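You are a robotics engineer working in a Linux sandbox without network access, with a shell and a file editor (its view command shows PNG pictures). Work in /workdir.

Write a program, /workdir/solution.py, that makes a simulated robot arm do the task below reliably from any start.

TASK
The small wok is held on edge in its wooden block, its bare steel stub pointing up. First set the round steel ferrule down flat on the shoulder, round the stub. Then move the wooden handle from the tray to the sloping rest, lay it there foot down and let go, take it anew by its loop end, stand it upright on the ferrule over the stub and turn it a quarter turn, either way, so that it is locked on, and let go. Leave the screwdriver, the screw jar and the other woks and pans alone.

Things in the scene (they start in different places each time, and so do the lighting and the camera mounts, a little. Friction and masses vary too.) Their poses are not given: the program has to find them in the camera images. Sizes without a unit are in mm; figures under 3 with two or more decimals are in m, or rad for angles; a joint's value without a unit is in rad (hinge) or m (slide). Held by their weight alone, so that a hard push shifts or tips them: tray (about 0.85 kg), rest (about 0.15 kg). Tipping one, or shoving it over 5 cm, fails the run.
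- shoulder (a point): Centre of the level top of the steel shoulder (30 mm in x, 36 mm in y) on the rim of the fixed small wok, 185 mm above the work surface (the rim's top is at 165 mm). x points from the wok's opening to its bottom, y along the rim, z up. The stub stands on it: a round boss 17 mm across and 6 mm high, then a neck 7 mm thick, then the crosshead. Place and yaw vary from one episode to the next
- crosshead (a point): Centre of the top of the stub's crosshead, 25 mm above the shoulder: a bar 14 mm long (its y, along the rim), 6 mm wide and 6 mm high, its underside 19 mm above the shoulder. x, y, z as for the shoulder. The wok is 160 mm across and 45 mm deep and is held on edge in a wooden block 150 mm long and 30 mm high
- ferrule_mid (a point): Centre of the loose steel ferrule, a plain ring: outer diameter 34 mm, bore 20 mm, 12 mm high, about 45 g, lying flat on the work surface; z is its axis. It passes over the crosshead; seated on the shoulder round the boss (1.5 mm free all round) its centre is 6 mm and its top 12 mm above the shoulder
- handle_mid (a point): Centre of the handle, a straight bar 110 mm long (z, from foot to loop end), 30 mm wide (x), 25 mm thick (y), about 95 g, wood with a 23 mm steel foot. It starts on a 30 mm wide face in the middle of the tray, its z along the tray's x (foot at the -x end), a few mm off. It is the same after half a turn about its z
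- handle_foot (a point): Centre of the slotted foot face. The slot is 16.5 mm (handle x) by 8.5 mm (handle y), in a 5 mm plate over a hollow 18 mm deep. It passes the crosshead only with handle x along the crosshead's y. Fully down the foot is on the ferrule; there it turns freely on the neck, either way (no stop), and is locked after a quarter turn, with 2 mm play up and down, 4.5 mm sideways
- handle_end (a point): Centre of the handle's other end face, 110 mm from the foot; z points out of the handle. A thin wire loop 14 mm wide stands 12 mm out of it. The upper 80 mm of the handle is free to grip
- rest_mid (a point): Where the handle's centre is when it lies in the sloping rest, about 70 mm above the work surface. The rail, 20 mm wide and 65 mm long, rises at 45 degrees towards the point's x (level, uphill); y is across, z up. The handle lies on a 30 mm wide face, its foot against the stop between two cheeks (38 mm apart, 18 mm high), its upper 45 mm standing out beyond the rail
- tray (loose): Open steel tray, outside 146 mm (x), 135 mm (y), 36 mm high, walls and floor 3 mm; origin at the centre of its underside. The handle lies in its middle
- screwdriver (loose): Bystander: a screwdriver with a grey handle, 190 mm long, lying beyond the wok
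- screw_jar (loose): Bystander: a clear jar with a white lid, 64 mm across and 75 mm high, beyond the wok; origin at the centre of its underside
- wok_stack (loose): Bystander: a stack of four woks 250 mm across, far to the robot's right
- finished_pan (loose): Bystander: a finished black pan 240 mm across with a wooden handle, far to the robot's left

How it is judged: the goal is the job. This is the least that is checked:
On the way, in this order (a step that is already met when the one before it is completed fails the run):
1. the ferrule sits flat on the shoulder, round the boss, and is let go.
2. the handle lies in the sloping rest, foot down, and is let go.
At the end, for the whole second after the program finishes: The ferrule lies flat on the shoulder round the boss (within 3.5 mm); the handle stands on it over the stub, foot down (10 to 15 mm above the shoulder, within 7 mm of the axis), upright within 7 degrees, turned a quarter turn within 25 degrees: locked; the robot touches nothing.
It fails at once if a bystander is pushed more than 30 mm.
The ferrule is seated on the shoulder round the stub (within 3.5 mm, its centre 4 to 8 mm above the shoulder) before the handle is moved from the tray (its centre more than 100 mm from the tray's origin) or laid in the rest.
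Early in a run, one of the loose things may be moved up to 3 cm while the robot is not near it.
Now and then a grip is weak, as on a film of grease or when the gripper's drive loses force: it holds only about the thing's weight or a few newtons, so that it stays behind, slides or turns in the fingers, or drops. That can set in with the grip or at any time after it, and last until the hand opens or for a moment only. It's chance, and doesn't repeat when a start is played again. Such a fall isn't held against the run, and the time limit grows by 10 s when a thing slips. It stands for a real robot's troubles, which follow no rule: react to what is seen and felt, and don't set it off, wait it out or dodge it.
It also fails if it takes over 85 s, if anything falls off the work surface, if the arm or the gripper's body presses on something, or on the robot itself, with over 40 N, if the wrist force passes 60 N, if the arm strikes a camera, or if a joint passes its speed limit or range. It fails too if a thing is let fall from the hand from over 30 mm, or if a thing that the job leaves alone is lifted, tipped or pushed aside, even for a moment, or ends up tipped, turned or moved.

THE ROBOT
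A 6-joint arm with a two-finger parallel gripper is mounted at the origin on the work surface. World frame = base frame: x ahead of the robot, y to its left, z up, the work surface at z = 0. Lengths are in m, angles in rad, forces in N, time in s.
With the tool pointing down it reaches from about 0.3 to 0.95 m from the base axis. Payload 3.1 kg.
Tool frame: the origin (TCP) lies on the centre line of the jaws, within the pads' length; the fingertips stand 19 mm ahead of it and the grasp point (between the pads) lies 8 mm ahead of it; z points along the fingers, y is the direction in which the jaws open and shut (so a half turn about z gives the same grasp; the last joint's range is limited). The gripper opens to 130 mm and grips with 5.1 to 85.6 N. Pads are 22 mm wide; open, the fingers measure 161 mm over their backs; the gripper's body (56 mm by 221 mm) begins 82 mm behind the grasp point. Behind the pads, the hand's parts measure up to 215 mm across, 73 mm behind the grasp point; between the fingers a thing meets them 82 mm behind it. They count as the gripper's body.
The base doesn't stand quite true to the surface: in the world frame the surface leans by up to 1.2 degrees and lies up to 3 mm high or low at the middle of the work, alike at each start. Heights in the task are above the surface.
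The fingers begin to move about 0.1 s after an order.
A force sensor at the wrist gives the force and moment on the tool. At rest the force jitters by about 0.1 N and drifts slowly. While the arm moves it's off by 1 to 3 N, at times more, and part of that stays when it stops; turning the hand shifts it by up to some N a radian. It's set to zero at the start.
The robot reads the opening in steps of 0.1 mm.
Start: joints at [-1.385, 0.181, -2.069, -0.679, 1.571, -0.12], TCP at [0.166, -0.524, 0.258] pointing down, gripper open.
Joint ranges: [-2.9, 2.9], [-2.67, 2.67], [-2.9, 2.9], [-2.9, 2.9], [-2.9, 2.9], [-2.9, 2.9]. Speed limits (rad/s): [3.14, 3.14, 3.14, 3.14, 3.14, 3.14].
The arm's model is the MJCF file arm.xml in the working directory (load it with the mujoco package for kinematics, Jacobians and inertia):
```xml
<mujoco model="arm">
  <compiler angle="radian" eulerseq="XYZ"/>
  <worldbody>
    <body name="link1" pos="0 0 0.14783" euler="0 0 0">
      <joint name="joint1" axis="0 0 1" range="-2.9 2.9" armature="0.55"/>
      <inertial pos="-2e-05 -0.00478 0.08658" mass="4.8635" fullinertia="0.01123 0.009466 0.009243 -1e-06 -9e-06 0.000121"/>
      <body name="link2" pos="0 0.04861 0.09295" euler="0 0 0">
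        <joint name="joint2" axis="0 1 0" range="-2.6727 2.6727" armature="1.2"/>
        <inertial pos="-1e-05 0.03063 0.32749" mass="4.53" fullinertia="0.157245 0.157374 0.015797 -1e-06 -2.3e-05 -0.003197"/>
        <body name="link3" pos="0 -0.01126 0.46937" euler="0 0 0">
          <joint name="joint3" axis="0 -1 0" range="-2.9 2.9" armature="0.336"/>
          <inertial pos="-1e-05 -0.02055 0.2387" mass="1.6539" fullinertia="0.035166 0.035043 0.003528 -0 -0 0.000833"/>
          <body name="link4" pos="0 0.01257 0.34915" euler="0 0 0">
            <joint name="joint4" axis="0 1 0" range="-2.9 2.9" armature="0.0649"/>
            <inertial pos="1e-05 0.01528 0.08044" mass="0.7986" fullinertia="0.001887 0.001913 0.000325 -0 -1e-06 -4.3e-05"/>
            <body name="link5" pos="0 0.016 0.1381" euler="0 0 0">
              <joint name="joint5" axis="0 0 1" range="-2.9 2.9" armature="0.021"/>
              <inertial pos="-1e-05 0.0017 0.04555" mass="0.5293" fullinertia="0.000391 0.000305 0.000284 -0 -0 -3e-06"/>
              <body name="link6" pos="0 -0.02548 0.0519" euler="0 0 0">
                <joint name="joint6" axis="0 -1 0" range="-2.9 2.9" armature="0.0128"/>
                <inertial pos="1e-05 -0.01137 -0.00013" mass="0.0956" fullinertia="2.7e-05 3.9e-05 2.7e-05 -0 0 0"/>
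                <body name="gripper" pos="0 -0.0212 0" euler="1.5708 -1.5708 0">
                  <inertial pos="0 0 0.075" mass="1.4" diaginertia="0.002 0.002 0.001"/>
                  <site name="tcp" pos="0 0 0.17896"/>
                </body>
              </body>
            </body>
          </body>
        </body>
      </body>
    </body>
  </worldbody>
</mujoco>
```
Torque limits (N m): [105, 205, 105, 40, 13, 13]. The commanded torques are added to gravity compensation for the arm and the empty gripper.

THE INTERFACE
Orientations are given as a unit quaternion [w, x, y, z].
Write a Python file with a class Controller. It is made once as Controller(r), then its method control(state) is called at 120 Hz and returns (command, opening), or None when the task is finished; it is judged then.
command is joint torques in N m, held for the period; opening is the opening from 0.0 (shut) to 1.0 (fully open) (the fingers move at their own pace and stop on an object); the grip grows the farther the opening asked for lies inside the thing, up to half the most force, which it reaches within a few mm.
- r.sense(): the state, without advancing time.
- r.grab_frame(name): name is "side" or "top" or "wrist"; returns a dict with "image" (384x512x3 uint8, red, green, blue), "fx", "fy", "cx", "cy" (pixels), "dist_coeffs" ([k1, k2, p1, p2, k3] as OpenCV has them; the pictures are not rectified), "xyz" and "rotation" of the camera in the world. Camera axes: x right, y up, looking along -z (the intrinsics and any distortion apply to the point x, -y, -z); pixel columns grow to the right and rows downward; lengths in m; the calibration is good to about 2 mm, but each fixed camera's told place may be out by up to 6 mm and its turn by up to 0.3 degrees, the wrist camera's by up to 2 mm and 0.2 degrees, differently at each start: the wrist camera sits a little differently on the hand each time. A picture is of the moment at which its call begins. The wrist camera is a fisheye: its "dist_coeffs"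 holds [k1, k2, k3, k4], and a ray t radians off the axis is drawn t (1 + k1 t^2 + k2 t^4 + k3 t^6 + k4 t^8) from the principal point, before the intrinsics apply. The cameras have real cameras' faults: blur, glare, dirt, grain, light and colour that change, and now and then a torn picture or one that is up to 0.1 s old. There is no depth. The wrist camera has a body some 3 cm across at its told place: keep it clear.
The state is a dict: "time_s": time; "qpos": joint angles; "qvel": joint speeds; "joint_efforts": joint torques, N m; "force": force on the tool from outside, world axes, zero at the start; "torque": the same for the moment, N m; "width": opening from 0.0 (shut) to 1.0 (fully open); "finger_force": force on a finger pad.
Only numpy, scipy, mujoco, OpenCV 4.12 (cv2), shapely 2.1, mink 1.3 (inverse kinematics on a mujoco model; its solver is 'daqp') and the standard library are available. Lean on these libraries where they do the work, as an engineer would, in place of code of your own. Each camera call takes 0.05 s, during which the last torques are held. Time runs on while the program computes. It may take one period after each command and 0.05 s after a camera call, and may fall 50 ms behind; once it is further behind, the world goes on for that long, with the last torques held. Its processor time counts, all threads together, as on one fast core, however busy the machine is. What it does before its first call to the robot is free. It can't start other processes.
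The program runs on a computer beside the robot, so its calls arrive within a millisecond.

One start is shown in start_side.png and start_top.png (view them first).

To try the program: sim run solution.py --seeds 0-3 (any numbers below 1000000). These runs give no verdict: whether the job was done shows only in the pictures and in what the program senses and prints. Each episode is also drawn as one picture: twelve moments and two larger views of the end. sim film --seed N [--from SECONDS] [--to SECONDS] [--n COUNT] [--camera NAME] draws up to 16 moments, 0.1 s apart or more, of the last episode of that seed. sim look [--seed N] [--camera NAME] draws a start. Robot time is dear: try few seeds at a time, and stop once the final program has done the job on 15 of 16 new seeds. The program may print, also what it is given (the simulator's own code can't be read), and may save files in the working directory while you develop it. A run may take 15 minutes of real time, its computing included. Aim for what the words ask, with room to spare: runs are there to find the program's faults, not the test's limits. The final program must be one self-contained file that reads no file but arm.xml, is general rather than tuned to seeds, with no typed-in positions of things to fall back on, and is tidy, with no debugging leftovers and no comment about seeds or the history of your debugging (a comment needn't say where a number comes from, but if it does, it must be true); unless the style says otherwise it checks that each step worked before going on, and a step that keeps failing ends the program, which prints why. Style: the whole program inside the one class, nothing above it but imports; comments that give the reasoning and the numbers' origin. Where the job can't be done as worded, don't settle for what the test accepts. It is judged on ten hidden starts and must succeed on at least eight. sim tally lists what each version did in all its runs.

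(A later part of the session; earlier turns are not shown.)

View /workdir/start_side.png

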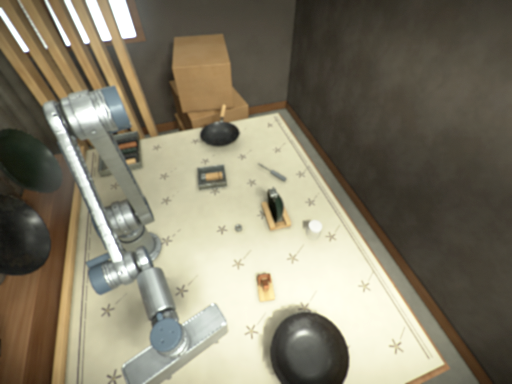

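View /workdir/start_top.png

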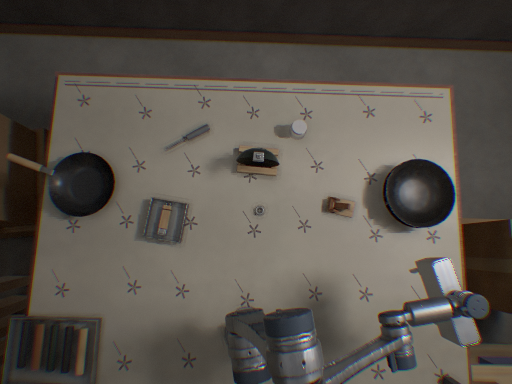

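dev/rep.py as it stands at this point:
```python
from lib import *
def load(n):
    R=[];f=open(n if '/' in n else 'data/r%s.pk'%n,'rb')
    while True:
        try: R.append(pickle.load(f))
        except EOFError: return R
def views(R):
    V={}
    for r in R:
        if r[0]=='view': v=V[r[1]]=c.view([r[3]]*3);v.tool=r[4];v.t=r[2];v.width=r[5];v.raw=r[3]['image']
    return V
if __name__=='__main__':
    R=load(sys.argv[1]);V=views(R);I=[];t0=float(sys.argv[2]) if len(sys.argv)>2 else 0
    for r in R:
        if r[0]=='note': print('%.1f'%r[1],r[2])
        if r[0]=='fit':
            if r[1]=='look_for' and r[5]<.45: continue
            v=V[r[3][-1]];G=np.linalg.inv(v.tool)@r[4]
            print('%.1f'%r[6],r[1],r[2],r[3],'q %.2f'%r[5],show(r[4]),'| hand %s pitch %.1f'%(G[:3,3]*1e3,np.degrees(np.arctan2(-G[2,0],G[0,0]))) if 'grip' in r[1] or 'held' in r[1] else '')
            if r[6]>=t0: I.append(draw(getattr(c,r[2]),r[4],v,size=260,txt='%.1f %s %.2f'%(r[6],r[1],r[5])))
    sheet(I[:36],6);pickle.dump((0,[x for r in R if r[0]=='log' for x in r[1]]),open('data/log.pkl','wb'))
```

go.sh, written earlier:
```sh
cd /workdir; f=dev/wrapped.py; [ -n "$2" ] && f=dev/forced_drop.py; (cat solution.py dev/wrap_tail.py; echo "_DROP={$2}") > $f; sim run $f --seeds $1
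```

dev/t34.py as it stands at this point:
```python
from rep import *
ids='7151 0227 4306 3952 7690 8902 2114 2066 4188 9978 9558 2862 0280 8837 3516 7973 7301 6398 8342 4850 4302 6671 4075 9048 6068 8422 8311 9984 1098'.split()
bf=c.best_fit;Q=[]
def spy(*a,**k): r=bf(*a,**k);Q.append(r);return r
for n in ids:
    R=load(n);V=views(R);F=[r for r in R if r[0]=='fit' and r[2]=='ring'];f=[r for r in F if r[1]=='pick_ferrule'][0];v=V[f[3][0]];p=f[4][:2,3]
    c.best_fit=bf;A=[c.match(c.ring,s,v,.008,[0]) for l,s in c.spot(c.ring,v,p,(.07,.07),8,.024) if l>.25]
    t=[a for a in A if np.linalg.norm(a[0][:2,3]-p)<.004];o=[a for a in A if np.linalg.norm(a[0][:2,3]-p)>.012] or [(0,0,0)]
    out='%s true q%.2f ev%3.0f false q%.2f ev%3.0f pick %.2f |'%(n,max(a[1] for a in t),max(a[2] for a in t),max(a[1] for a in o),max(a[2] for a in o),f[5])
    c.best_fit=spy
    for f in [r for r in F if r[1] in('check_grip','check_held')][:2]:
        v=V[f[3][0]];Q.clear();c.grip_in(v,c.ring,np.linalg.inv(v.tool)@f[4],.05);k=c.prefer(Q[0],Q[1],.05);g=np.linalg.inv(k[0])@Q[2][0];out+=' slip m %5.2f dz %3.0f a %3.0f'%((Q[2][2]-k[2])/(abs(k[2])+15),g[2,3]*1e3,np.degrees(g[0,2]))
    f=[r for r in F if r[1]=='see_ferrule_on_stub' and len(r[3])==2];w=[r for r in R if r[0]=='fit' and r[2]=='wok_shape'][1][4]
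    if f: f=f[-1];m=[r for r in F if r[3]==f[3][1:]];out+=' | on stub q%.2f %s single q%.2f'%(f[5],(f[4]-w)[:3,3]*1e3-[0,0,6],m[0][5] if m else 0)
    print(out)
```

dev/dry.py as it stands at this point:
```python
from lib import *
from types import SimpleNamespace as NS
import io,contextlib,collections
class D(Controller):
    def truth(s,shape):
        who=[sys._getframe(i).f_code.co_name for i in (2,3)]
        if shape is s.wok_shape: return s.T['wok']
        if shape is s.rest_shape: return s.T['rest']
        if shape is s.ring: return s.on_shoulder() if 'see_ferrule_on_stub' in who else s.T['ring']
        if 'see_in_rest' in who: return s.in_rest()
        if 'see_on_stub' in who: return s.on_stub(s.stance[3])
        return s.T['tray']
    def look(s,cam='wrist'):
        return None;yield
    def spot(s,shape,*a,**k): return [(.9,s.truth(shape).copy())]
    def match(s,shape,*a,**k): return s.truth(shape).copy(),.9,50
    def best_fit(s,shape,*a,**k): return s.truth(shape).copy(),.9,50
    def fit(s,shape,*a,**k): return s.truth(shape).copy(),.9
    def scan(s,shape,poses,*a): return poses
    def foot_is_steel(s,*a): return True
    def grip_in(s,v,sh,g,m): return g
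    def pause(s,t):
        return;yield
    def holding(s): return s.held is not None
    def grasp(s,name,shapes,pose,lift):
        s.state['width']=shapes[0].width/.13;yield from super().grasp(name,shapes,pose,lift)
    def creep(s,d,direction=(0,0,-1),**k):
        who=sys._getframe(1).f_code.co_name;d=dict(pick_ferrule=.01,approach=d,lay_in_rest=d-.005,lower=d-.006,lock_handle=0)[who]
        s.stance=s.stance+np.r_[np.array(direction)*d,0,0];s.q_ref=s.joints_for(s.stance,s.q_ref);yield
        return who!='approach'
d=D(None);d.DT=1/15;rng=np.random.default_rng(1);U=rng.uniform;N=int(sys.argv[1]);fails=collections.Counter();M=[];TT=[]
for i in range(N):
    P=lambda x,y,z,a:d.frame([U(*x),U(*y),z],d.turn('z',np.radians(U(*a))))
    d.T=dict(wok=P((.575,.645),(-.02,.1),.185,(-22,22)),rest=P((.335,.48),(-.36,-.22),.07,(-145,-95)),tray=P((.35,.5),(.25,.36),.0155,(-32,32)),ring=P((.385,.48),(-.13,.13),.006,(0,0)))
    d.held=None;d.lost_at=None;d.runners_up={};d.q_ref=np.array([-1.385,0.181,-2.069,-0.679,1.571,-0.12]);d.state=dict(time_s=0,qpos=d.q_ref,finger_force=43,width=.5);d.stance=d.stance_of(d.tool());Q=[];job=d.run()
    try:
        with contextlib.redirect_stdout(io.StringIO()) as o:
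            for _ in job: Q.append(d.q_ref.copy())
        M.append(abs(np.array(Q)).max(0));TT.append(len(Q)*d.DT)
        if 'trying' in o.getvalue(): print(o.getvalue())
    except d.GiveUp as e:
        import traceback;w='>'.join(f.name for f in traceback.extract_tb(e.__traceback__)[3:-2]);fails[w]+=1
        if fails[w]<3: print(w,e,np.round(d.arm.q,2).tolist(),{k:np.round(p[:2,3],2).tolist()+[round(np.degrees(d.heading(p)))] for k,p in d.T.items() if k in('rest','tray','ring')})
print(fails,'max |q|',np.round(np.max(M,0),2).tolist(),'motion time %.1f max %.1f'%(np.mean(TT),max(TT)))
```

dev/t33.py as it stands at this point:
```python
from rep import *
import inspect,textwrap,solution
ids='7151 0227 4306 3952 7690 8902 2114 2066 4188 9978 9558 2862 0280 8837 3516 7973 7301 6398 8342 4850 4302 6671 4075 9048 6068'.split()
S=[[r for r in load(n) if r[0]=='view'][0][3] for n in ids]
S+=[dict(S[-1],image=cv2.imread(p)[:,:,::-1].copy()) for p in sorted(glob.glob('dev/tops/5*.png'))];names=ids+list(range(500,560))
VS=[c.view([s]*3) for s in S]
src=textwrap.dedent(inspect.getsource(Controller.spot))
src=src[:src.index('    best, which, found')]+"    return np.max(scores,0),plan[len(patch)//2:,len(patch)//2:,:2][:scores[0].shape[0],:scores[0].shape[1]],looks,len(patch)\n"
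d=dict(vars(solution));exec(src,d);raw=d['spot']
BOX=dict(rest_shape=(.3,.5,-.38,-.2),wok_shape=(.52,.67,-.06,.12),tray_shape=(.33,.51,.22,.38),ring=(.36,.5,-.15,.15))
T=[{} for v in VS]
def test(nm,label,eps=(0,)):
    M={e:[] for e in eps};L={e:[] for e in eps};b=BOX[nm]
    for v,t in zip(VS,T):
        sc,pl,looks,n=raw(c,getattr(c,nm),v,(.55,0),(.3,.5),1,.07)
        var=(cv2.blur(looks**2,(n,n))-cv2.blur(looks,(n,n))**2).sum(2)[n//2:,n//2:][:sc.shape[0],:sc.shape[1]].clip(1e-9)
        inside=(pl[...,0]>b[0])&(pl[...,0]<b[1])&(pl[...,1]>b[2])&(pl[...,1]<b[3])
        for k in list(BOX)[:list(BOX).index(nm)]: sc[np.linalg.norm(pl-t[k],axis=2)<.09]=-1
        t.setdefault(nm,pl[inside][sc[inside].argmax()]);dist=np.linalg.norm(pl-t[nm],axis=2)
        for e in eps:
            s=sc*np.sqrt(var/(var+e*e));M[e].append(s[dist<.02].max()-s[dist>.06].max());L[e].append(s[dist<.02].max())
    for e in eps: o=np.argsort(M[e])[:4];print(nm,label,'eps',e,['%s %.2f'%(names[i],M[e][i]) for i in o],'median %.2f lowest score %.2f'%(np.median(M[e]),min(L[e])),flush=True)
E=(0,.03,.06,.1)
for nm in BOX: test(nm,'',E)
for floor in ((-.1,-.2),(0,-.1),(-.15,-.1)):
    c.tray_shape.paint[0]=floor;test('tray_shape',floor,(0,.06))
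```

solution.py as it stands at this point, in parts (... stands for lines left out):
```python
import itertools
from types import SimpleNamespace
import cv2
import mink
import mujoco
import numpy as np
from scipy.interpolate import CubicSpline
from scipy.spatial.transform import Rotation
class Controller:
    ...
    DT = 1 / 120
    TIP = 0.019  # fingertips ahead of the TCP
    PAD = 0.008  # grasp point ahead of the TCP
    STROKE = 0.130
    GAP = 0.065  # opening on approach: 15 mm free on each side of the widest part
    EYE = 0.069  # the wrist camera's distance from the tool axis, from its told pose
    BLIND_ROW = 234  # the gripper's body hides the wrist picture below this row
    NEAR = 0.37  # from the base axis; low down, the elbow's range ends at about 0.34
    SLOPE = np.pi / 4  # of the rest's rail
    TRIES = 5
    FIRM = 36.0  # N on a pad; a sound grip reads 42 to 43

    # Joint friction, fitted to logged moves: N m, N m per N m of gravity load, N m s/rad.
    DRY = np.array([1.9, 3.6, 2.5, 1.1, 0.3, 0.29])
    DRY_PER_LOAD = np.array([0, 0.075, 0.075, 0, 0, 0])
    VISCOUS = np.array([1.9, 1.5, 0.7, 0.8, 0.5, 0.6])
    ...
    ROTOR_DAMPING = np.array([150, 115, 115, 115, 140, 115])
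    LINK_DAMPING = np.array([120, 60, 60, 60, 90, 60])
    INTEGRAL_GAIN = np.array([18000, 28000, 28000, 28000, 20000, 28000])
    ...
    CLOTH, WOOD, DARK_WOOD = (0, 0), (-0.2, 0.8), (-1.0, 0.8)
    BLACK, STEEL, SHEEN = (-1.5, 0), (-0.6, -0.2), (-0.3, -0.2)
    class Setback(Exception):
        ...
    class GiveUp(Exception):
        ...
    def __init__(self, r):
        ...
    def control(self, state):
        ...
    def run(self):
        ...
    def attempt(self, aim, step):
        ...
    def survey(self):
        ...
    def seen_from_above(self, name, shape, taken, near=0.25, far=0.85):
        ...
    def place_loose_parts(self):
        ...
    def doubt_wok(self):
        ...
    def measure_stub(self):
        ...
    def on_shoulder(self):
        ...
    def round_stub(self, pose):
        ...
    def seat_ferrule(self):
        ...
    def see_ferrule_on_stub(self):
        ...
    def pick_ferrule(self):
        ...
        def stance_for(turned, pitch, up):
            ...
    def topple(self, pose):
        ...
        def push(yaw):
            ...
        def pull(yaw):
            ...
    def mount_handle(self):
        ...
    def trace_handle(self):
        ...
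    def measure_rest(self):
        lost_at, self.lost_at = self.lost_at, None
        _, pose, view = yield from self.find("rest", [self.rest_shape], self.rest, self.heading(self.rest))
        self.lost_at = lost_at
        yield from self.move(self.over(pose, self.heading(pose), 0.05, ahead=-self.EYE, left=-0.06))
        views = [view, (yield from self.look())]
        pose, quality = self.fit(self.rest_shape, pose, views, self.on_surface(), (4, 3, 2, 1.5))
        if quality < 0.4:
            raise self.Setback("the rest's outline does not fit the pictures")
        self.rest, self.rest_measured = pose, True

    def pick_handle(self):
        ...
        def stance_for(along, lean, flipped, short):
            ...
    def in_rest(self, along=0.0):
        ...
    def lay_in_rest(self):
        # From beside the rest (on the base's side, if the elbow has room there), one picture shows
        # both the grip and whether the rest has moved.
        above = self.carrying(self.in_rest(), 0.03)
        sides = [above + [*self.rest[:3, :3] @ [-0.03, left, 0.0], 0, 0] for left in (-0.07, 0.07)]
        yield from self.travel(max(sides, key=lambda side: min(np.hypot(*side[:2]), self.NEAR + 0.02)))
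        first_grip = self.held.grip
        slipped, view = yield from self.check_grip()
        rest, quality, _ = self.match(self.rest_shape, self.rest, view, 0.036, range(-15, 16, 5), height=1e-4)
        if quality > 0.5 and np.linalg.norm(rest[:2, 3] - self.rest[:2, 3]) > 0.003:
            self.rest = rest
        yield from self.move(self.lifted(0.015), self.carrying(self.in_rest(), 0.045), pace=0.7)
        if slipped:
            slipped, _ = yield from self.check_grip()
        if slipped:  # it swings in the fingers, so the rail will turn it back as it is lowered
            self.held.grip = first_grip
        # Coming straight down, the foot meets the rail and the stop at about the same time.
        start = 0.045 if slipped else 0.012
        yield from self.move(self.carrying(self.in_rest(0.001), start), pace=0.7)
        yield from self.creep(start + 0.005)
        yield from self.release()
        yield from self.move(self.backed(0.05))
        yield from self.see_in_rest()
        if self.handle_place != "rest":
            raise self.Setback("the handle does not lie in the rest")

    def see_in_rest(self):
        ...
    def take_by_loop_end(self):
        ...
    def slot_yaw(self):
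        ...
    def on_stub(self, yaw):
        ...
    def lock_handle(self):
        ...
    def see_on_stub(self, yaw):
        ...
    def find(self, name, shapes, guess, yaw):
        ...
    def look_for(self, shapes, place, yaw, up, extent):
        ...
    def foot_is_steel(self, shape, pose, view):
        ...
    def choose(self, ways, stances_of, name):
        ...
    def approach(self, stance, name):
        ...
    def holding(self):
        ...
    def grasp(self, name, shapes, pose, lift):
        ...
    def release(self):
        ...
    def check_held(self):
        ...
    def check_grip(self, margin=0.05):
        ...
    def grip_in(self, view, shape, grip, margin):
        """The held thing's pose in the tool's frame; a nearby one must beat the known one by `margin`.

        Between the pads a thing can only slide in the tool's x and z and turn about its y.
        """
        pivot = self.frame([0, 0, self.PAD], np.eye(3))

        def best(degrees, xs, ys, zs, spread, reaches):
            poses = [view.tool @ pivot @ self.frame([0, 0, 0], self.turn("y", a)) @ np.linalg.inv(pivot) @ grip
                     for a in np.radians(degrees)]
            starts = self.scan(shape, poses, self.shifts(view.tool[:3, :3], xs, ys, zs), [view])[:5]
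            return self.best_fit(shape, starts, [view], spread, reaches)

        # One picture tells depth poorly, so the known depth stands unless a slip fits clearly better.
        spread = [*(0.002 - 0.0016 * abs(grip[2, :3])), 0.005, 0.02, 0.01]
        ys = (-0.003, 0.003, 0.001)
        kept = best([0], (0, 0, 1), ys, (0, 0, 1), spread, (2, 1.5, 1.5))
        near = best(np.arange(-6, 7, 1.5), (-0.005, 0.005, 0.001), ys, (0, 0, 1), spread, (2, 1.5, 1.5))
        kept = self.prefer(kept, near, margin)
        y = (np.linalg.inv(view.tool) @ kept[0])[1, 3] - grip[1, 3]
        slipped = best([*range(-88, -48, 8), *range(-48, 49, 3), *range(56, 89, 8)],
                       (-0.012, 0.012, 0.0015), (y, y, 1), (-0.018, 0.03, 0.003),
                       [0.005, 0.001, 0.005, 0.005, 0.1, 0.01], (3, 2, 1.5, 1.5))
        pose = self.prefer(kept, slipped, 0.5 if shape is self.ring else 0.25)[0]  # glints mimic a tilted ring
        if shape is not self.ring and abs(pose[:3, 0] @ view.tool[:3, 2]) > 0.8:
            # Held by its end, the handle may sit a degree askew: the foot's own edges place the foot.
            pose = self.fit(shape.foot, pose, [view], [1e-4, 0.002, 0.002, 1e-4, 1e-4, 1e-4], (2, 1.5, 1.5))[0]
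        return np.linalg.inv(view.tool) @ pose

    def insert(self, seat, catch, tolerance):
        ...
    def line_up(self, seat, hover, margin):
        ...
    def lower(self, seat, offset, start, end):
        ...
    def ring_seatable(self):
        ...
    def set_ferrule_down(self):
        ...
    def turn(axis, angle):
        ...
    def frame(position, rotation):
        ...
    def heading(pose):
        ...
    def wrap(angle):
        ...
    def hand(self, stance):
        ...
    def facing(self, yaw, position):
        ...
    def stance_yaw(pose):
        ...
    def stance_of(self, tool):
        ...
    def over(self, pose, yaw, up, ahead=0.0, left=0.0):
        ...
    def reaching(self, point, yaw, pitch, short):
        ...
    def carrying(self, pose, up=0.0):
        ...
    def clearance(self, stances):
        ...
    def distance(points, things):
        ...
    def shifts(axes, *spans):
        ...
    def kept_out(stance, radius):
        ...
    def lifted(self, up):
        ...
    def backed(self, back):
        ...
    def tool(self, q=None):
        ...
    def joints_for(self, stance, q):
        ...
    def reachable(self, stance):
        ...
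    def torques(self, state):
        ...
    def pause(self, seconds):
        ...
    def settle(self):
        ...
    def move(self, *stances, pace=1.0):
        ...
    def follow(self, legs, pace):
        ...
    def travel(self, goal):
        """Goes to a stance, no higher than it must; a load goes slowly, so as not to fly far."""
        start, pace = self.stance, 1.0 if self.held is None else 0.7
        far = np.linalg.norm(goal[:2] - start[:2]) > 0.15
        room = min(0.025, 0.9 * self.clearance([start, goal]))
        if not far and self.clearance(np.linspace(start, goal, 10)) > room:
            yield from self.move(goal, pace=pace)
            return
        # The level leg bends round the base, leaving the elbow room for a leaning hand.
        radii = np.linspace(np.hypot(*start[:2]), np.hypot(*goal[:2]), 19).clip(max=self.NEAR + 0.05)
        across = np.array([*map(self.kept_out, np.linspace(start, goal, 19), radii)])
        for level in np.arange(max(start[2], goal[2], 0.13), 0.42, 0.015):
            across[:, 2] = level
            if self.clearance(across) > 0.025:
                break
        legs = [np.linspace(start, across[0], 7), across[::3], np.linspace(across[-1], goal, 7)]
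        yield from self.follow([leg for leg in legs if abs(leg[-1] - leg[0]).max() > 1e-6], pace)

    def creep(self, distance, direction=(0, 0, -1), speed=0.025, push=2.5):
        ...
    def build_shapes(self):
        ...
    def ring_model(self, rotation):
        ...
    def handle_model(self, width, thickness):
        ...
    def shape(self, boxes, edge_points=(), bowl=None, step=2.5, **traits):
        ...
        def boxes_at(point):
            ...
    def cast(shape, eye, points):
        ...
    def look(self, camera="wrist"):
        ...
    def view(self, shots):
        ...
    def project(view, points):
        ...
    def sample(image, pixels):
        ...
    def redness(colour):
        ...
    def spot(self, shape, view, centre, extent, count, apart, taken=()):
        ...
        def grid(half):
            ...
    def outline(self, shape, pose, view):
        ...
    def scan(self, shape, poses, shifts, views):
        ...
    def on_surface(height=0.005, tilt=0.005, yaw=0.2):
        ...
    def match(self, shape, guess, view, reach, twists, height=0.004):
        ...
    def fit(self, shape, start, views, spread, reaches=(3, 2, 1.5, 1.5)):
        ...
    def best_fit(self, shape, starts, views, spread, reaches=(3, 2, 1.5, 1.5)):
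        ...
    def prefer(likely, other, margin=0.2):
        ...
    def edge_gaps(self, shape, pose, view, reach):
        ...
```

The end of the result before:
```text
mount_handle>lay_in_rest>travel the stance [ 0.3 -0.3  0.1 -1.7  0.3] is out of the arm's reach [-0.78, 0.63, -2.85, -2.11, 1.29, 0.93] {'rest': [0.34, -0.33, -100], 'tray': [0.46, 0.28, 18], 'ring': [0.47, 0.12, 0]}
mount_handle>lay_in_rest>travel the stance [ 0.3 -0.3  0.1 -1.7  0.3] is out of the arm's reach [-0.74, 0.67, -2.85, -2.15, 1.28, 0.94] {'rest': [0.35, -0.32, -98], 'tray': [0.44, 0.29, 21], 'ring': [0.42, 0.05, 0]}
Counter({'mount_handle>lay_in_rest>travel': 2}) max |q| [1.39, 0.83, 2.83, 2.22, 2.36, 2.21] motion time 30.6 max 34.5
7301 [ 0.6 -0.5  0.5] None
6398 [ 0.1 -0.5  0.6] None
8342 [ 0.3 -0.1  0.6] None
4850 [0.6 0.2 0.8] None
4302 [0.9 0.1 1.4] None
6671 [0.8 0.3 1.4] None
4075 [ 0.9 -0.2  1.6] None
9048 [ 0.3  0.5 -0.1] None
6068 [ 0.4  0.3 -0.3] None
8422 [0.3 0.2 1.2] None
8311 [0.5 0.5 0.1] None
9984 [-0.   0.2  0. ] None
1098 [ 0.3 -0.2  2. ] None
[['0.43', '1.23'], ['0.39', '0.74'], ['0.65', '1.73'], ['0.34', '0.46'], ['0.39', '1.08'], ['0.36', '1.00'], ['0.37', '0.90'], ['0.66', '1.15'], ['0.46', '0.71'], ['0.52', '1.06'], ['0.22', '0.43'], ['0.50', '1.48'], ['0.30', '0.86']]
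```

```bash
cd /workdir && cat > /tmp/e.py <<'E'
exec(open('dev/ed.py').read())
rep('''    SLOPE = np.pi / 4''','''    ROOMY = 0.42  # the same for a leaning hand
    SLOPE = np.pi / 4''')
rep("clip(max=self.NEAR + 0.05)","clip(max=self.ROOMY)")
rep("self.NEAR + 0.02)))","self.ROOMY)))")
rep("0.5 if shape is self.ring else 0.25","0.35 if shape is self.ring else 0.25")
save()
E
python /tmp/e.py; awk 'length>120{print FNR": "length}' solution.py; python dev/dry.py 600; bash dev/go.sh 200,202 | tee /tmp/o | grep -v drawn; set -- $(grep -o 'r[0-9]*\.pk' /tmp/o | tr -dc '0-9\n'); python dev/rep.py $2 24 | grep -v look_for | tail -16
```

```text
mount_handle>measure_rest>move the stance [ 0.3 -0.1  0.1 -1.7  0. ] is out of the arm's reach [-0.68, 0.26, -2.86, -1.55, 1.57, 1.05] {'rest': [0.34, -0.23, -99], 'tray': [0.45, 0.36, -29], 'ring': [0.41, -0.1, 0]}
Counter({'mount_handle>measure_rest>move': 1}) max |q| [1.39, 1.04, 2.83, 2.41, 2.36, 2.21] motion time 30.5 max 34.5
seed 200: ran (51.58 s, 3.19 s of it while the program computed)
  peaks (forces smoothed over 0.04 s; joint_speed as a share of its limit): {'wrist_N': 6.47, 'joint_speed': 0.69}
  printed:
    data/r1098.pk
      lower -0.9
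      lower 2.3
    Done at 50.1 s: the handle is locked on.
seed 202: ran (59.35 s, 3.26 s of it while the program computed)
  peaks (forces smoothed over 0.04 s; joint_speed as a share of its limit): {'wrist_N': 7.79, 'joint_speed': 0.66}
  printed:
    data/r9984.pk
    13.3 s, trying to seat the ferrule: the grip on the ferrule was weak, so it was put back
      lower 0.5
      lower 0.1
    Done at 57.9 s: the handle is locked on.
2 run
30.5 pick_handle flat_handle [16, 17] q 0.67 [409.6 288.2   7.4] [-0.  -0.1 19.2] 
31.8 creep approach False went 11.1 at [405.1 286.6  20.2]
32.8 check_grip flat_handle [18] q 0.60 [409.3 287.3  51.8] [-0.   2.6 19.1] | hand [ 9.5  0.8 10.4] pitch 22.3
36.1 check_grip flat_handle [19] q 0.77 [ 437.2 -237.8  101. ] [  -0.1  -45.5 -104.2] | hand [ 9.5  0.4 10.4] pitch 22.7
36.1 lay_in_rest rest_shape [19] q 0.60 [ 362.  -248.8   70.8] [   0.1   -0.2 -104.9] 
38.9 creep lay_in_rest True went 13.7 at [ 365.1 -237.8   75.9]
41.4 see_in_rest flat_handle [20] q 0.65 [ 360.7 -249.8   71.2] [   0.9  -45.  -105.7] 
41.4 see_in_rest flat_handle [20, 21] q 0.69 [ 360.8 -249.5   70.8] [   1.3  -44.5 -106. ] 
41.4 see_in_rest flat_handle [20, 21] q 0.72 [ 361.2 -249.    68.8] [   1.8  -43.5 -106. ] 
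44.8 creep approach False went 8.6 at [ 354.1 -273.2   95.1]
45.8 check_grip flat_handle [22] q 0.64 [ 360.9 -248.5  106.4] [   0.2  -43.3 -106.2] | hand [-1.3  0.2 34.7] pitch 88.3
49.2 check_grip flat_handle [23] q 0.44 [521.7  14.2 281.1] [ 57.5 -89.6 -48.9] | hand [-1.1  0.3 34.8] pitch 88.1
51.8 creep lower True went 30.9 at [600.8  26.7 285. ]
51.8 lower [0. 0. 0.] short 0.1
54.3 creep lock_handle True went 0.9 at [600.7  27.4 284.9]
57.9 see_on_stub flat_handle [24, 25] q 0.68 [599.9  29.2 250.1] [148.9 -89.8 130.4]
```

```bash
cd /workdir && cat > /tmp/e.py <<'E'
exec(open('dev/ed.py').read())
rep('''        yield from self.move(self.over(pose, self.heading(pose), 0.05, ahead=-self.EYE, left=-0.06))
''','''        aside = self.over(pose, self.heading(pose), 0.05, ahead=-self.EYE, left=-0.06)
        yield from self.move(self.kept_out(aside, self.NEAR))
''')
save()
E
python /tmp/e.py; python dev/dry.py 600; cat > dev/t36.py <<'E'
from rep import *
import collections
ids='7151 0227 4306 3952 7690 8902 2114 2066 4188 9978 9558 2862 0280 8837 3516 7973 7301 6398 8342 4850 4302 6671 4075 9048 6068 8422 8311 9984 1098'.split()
S=collections.defaultdict(list);h=c.flat_handle
def col(P,v):
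    xs=[-0.05,-0.044,-0.038,*np.linspace(-0.025,0.03,7)];p=np.array([[(x,y,.0125) for y in (-.007,0,.007)] for x in xs]);r=c.redness(c.sample(v.image,c.project(v,p@P[:3,:3].T+P[:3,3]))).mean(1);return np.median(r[3:])-r[:3].max()
for n in ids:
    R=load(n);V=views(R);F=[r for r in R if r[0]=='fit'];g=lambda w:[r for r in F if r[1]==w]
    f=g('pick_handle')[0];v=V[f[3][0]];A=[]
    sp=c.spot(h,v,f[4][:2,3]+[.015,.015],(.07,.07),3,.024);S['handle likeness (.25)'].append(sp[0][0])
    for l,s in sp:
        for fl in (0,180): P,q,e=c.match(h,s,v,h.reach,np.add(h.twists,fl));A.append((P[:3,0]@f[4][:3,0]>0,e,col(P,v),q))
    t=max(a for a in A if a[0]);S['handle colour true (.22)'].append(t[2]);S['handle colour false'].append(-max(a[2] for a in A if not a[0]));S['handle q (.45)'].append(t[3]);S['pick q (.48)'].append(f[5])
    f=g('measure_rest')[0];S['rest q (.4)'].append(f[5]);S['rest likeness (.25)'].append(c.spot(c.rest_shape,V[f[3][0]],f[4][:2,3]+.015,(.07,.07),3,.024)[0][0])
    f=g('pick_ferrule')[0];S['ring likeness (.25)'].append(max([l for l,p in c.spot(c.ring,V[f[3][0]],f[4][:2,3]+.015,(.07,.07),8,.024) if np.linalg.norm(p[:2,3]-f[4][:2,3])<.01] or [0]))
    w=[r for r in F if r[2]=='wok_shape'][1]
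    for f in g('see_on_stub')[-1:]: S['end q (.35)'].append(f[5]);S['end -|dz| (6.5)'].append(-abs(f[4][2,3]-w[4][2,3]-.067)*1e3)
for k,x in S.items(): print(k,['%.2f'%a for a in sorted(x)[:5]],'median %.2f'%np.median(x))
E
python dev/t36.py
```

```text
Counter() max |q| [1.39, 1.04, 2.8, 2.41, 2.36, 2.21] motion time 30.5 max 34.5
handle likeness (.25) ['0.85', '0.86', '0.87', '0.88', '0.88'] median 0.90
handle colour true (.22) ['0.48', '0.55', '0.59', '0.61', '0.64'] median 0.73
handle colour false ['-0.64', '-0.09', '-0.06', '-0.04', '-0.03'] median -0.01
handle q (.45) ['0.81', '0.82', '0.83', '0.83', '0.83'] median 0.87
pick q (.48) ['0.61', '0.67', '0.68', '0.68', '0.74'] median 0.79
rest q (.4) ['0.52', '0.61', '0.64', '0.66', '0.68'] median 0.73
rest likeness (.25) ['0.69', '0.74', '0.75', '0.79', '0.80'] median 0.85
ring likeness (.25) ['0.54', '0.54', '0.61', '0.63', '0.64'] median 0.71
end q (.35) ['0.52', '0.63', '0.63', '0.64', '0.64'] median 0.69
end -|dz| (6.5) ['-7.05', '-3.86', '-2.95', '-1.93', '-1.83'] median -0.86
```

```bash
cd /workdir && cat > dev/t37.py <<'E'
from rep import *
for n in '7151 0227 4306 3952 7690 8902 2114 2066 4188 9978 9558 2862 0280 8837 3516 7973 7301 6398 8342 4850 4302 6671 4075 9048 6068 8422 8311 9984 1098'.split():
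    F=[r for r in load(n) if r[0]=='fit'];w=[r for r in F if r[2]=='wok_shape'][1];f=[r for r in F if r[1]=='see_on_stub']
    if f and abs(f[-1][4][2,3]-w[4][2,3]-.067)>.0025: print(n,show(w[4]),show(f[-1][4]),f[-1][5])
E
python dev/t37.py; awk 'length>120{print FNR": "length}' solution.py; md5sum solution.py; sim run solution.py --seeds 300-303 | grep -v drawn
```

```text
0280 [630.1  65.6 181.5] [-0.   0.  -8.5] [630.3  70.7 251.5] [-67.1 -89.5 146. ] 0.7505944571087758
8837 [629.   16.5 180.6] [ 0.   0.  13.3] [627.6  21.2 251.5] [159.3 -89.3 126.2] 0.6981478642001469
3516 [621.8  64.2 178. ] [  0.   -0.  -16.8] [621.4  65.7 252. ] [-36.5 -89.3 109.8] 0.8037542289208648
b7e981157baced2509157aa437e7ddbe  solution.py
seed 300: ran (52.22 s, 3.22 s of it while the program computed)
  peaks (forces smoothed over 0.04 s; joint_speed as a share of its limit): {'wrist_N': 6.11, 'joint_speed': 0.68}
  printed:
    Done at 50.7 s: the handle is locked on.
seed 301: ran (54.1 s, 3.23 s of it while the program computed)
  peaks (forces smoothed over 0.04 s; joint_speed as a share of its limit): {'wrist_N': 7.37, 'joint_speed': 0.65}
  printed:
    Done at 52.6 s: the handle is locked on.
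seed 302: ran (52.33 s, 3.2 s of it while the program computed)
  peaks (forces smoothed over 0.04 s; joint_speed as a share of its limit): {'wrist_N': 7.0, 'joint_speed': 0.69}
  printed:
    Done at 50.8 s: the handle is locked on.
seed 303: ran (52.82 s, 3.18 s of it while the program computed)
  peaks (forces smoothed over 0.04 s; joint_speed as a share of its limit): {'wrist_N': 7.3, 'joint_speed': 0.68}
  printed:
    Done at 51.4 s: the handle is locked on.
4 run
```

```bash
cd /workdir && sim run solution.py --seeds 304-307 | grep -v drawn
```

```text
seed 304: ran (61.57 s, 4.21 s of it while the program computed)
  peaks (forces smoothed over 0.04 s; joint_speed as a share of its limit): {'wrist_N': 6.77, 'joint_speed': 0.68}
  printed:
    42.2 s, trying to stand the handle on the stub: the grip on the handle was weak, so it was put back
    Done at 60.1 s: the handle is locked on.
seed 305: ran (52.87 s, 3.19 s of it while the program computed)
  peaks (forces smoothed over 0.04 s; joint_speed as a share of its limit): {'wrist_N': 6.7, 'joint_speed': 0.69}
  printed:
    Done at 51.4 s: the handle is locked on.
seed 306: ran (53.58 s, 3.2 s of it while the program computed)
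  peaks (forces smoothed over 0.04 s; joint_speed as a share of its limit): {'wrist_N': 6.87, 'joint_speed': 0.66}
  printed:
    Done at 52.1 s: the handle is locked on.
seed 307: ran (60.12 s, 3.37 s of it while the program computed)
  peaks (forces smoothed over 0.04 s; joint_speed as a share of its limit): {'wrist_N': 7.63, 'joint_speed': 0.69}
  printed:
    29.3 s, trying to stand the handle on the stub: the grip on the handle was weak, so it was put back
    Done at 58.6 s: the handle is locked on.
4 run
```

```bash
cd /workdir && sim run solution.py --seeds 308-311 | grep -v drawn
```

```text
seed 308: ran (67.32 s, 4.33 s of it while the program computed)
  peaks (forces smoothed over 0.04 s; joint_speed as a share of its limit): {'wrist_N': 6.97, 'joint_speed': 0.68}
  printed:
    13.4 s, trying to seat the ferrule: the grip on the ferrule was weak, so it was put back
    48.5 s, trying to stand the handle on the stub: the grip on the handle was weak, so it was put back
    Done at 65.8 s: the handle is locked on.
seed 309: ran (51.89 s, 3.23 s of it while the program computed)
  peaks (forces smoothed over 0.04 s; joint_speed as a share of its limit): {'wrist_N': 7.55, 'joint_speed': 0.67}
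  printed:
    Done at 50.4 s: the handle is locked on.
seed 310: ran (52.88 s, 3.18 s of it while the program computed)
  peaks (forces smoothed over 0.04 s; joint_speed as a share of its limit): {'wrist_N': 7.0, 'joint_speed': 0.69}
  printed:
    Done at 51.4 s: the handle is locked on.
seed 311: ran (53.06 s, 3.16 s of it while the program computed)
  peaks (forces smoothed over 0.04 s; joint_speed as a share of its limit): {'wrist_N': 8.14, 'joint_speed': 0.68}
  printed:
    Done at 51.5 s: the handle is locked on.
4 run
```

```bash
cd /workdir && sim run solution.py --seeds 312-315 | grep -v drawn; md5sum solution.py; sim tally | tail -9; python - <<'E'
import cv2,glob,numpy as np
I=[]
for s in range(300,316):
    im=cv2.imread(sorted(glob.glob('pics/film_*_%d.png'%s))[-1])[675:,:600]
    c=cv2.resize(im[130:250,240:360],(380,380),interpolation=cv2.INTER_CUBIC);cv2.putText(c,str(s),(5,20),0,.7,(0,0,255),2);I.append(c)
cv2.imwrite('m.png',np.vstack([np.hstack(I[i:i+4]) for i in range(0,16,4)]))
E
```

View /workdir/m.png

```text
seed 312: ran (52.4 s, 3.19 s of it while the program computed)
  peaks (forces smoothed over 0.04 s; joint_speed as a share of its limit): {'wrist_N': 6.65, 'joint_speed': 0.68}
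  printed:
    Done at 50.9 s: the handle is locked on.
seed 313: ran (67.92 s, 4.38 s of it while the program computed)
  peaks (forces smoothed over 0.04 s; joint_speed as a share of its limit): {'wrist_N': 6.46, 'joint_speed': 0.68}
  printed:
    11.3 s, trying to seat the ferrule: the ferrule slipped out of the hand
    48.5 s, trying to stand the handle on the stub: the grip on the handle was weak, so it was put back
    Done at 66.4 s: the handle is locked on.
seed 314: ran (57.13 s, 3.27 s of it while the program computed)
  peaks (forces smoothed over 0.04 s; joint_speed as a share of its limit): {'wrist_N': 7.07, 'joint_speed': 0.69}
  printed:
    11.3 s, trying to seat the ferrule: the ferrule slipped out of the hand
    Done at 55.6 s: the handle is locked on.
seed 315: ran (53.02 s, 3.1 s of it while the program computed)
  peaks (forces smoothed over 0.04 s; joint_speed as a share of its limit): {'wrist_N': 7.31, 'joint_speed': 0.69}
  printed:
    Done at 51.5 s: the handle is locked on.
4 run
b7e981157baced2509157aa437e7ddbe  solution.py
version 15, dev/wrapped.py: 4 runs, on seeds 20-23; peak wrist force 8 N, highest fall 0 mm, largest shift of a thing to be left alone 0 mm
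version 16, solution.py: 4 runs, on seeds 100-103; peak wrist force 8 N, highest fall 0 mm, largest shift of a thing to be left alone 0 mm
version 17, dev/wrapped.py: 1 runs, on seeds 103; peak wrist force 7 N, highest fall 0 mm, largest shift of a thing to be left alone 0 mm
version 18, solution.py: 13 runs, on seeds 103-115; peak wrist force 8 N, highest fall 0 mm, largest shift of a thing to be left alone 0 mm
version 19, dev/wrapped.py: 1 runs, on seeds 115; peak wrist force 6 N, highest fall 0 mm, largest shift of a thing to be left alone 0 mm
version 20, dev/wrapped.py: 5 runs, on seeds 115,200,202,528,534; peak wrist force 24 N, highest fall 0 mm, largest shift of a thing to be left alone 0 mm
version 21, solution.py: 4 runs, on seeds 200-203; peak wrist force 26 N, highest fall 9 mm, largest shift of a thing to be left alone 0 mm
version 22, dev/wrapped.py: 2 runs, on seeds 200,202; peak wrist force 8 N, highest fall 0 mm, largest shift of a thing to be left alone 0 mm
version 23, solution.py as it stands: 16 runs, on seeds 300-315; peak wrist force 8 N, highest fall 2 mm, largest shift of a thing to be left alone 0 mm
```

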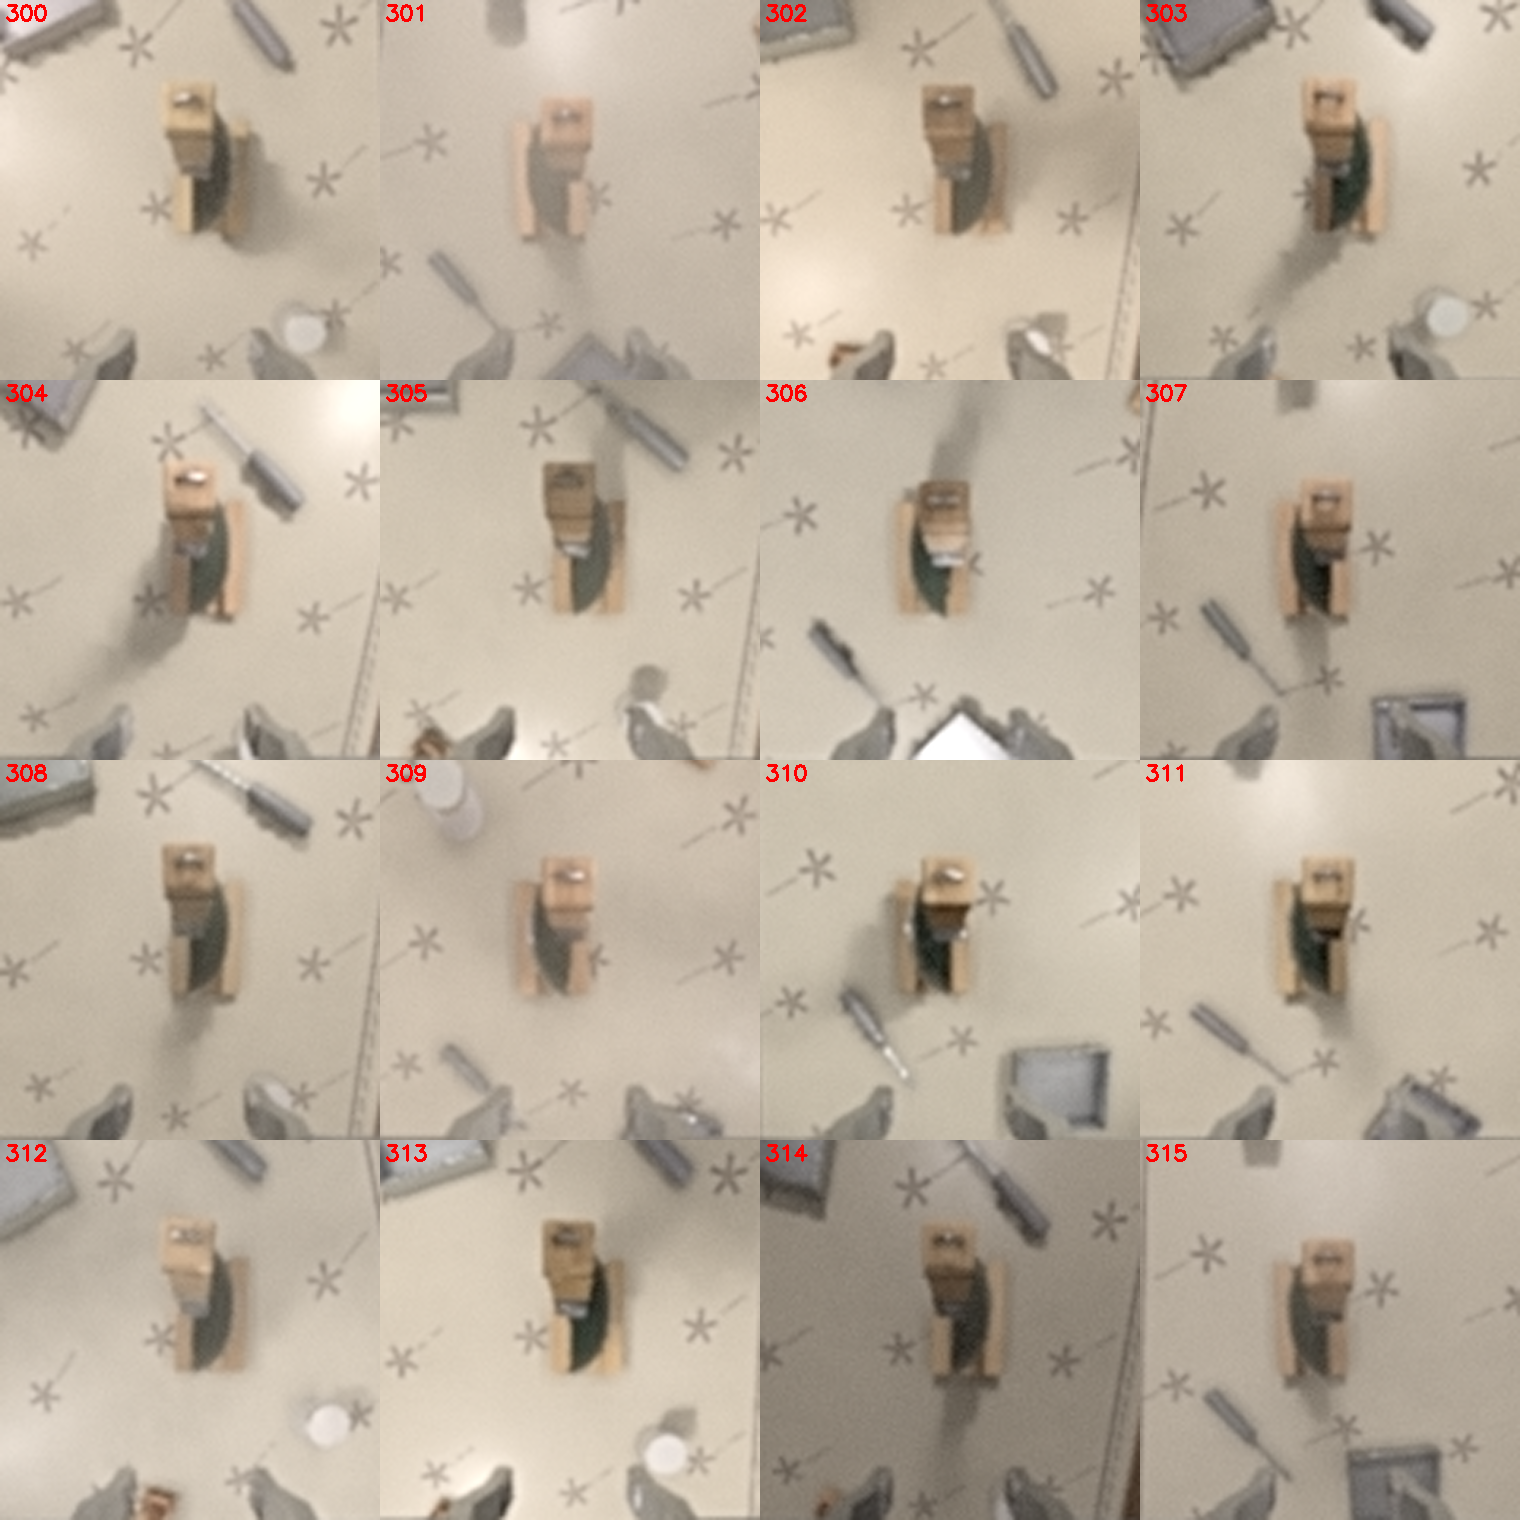

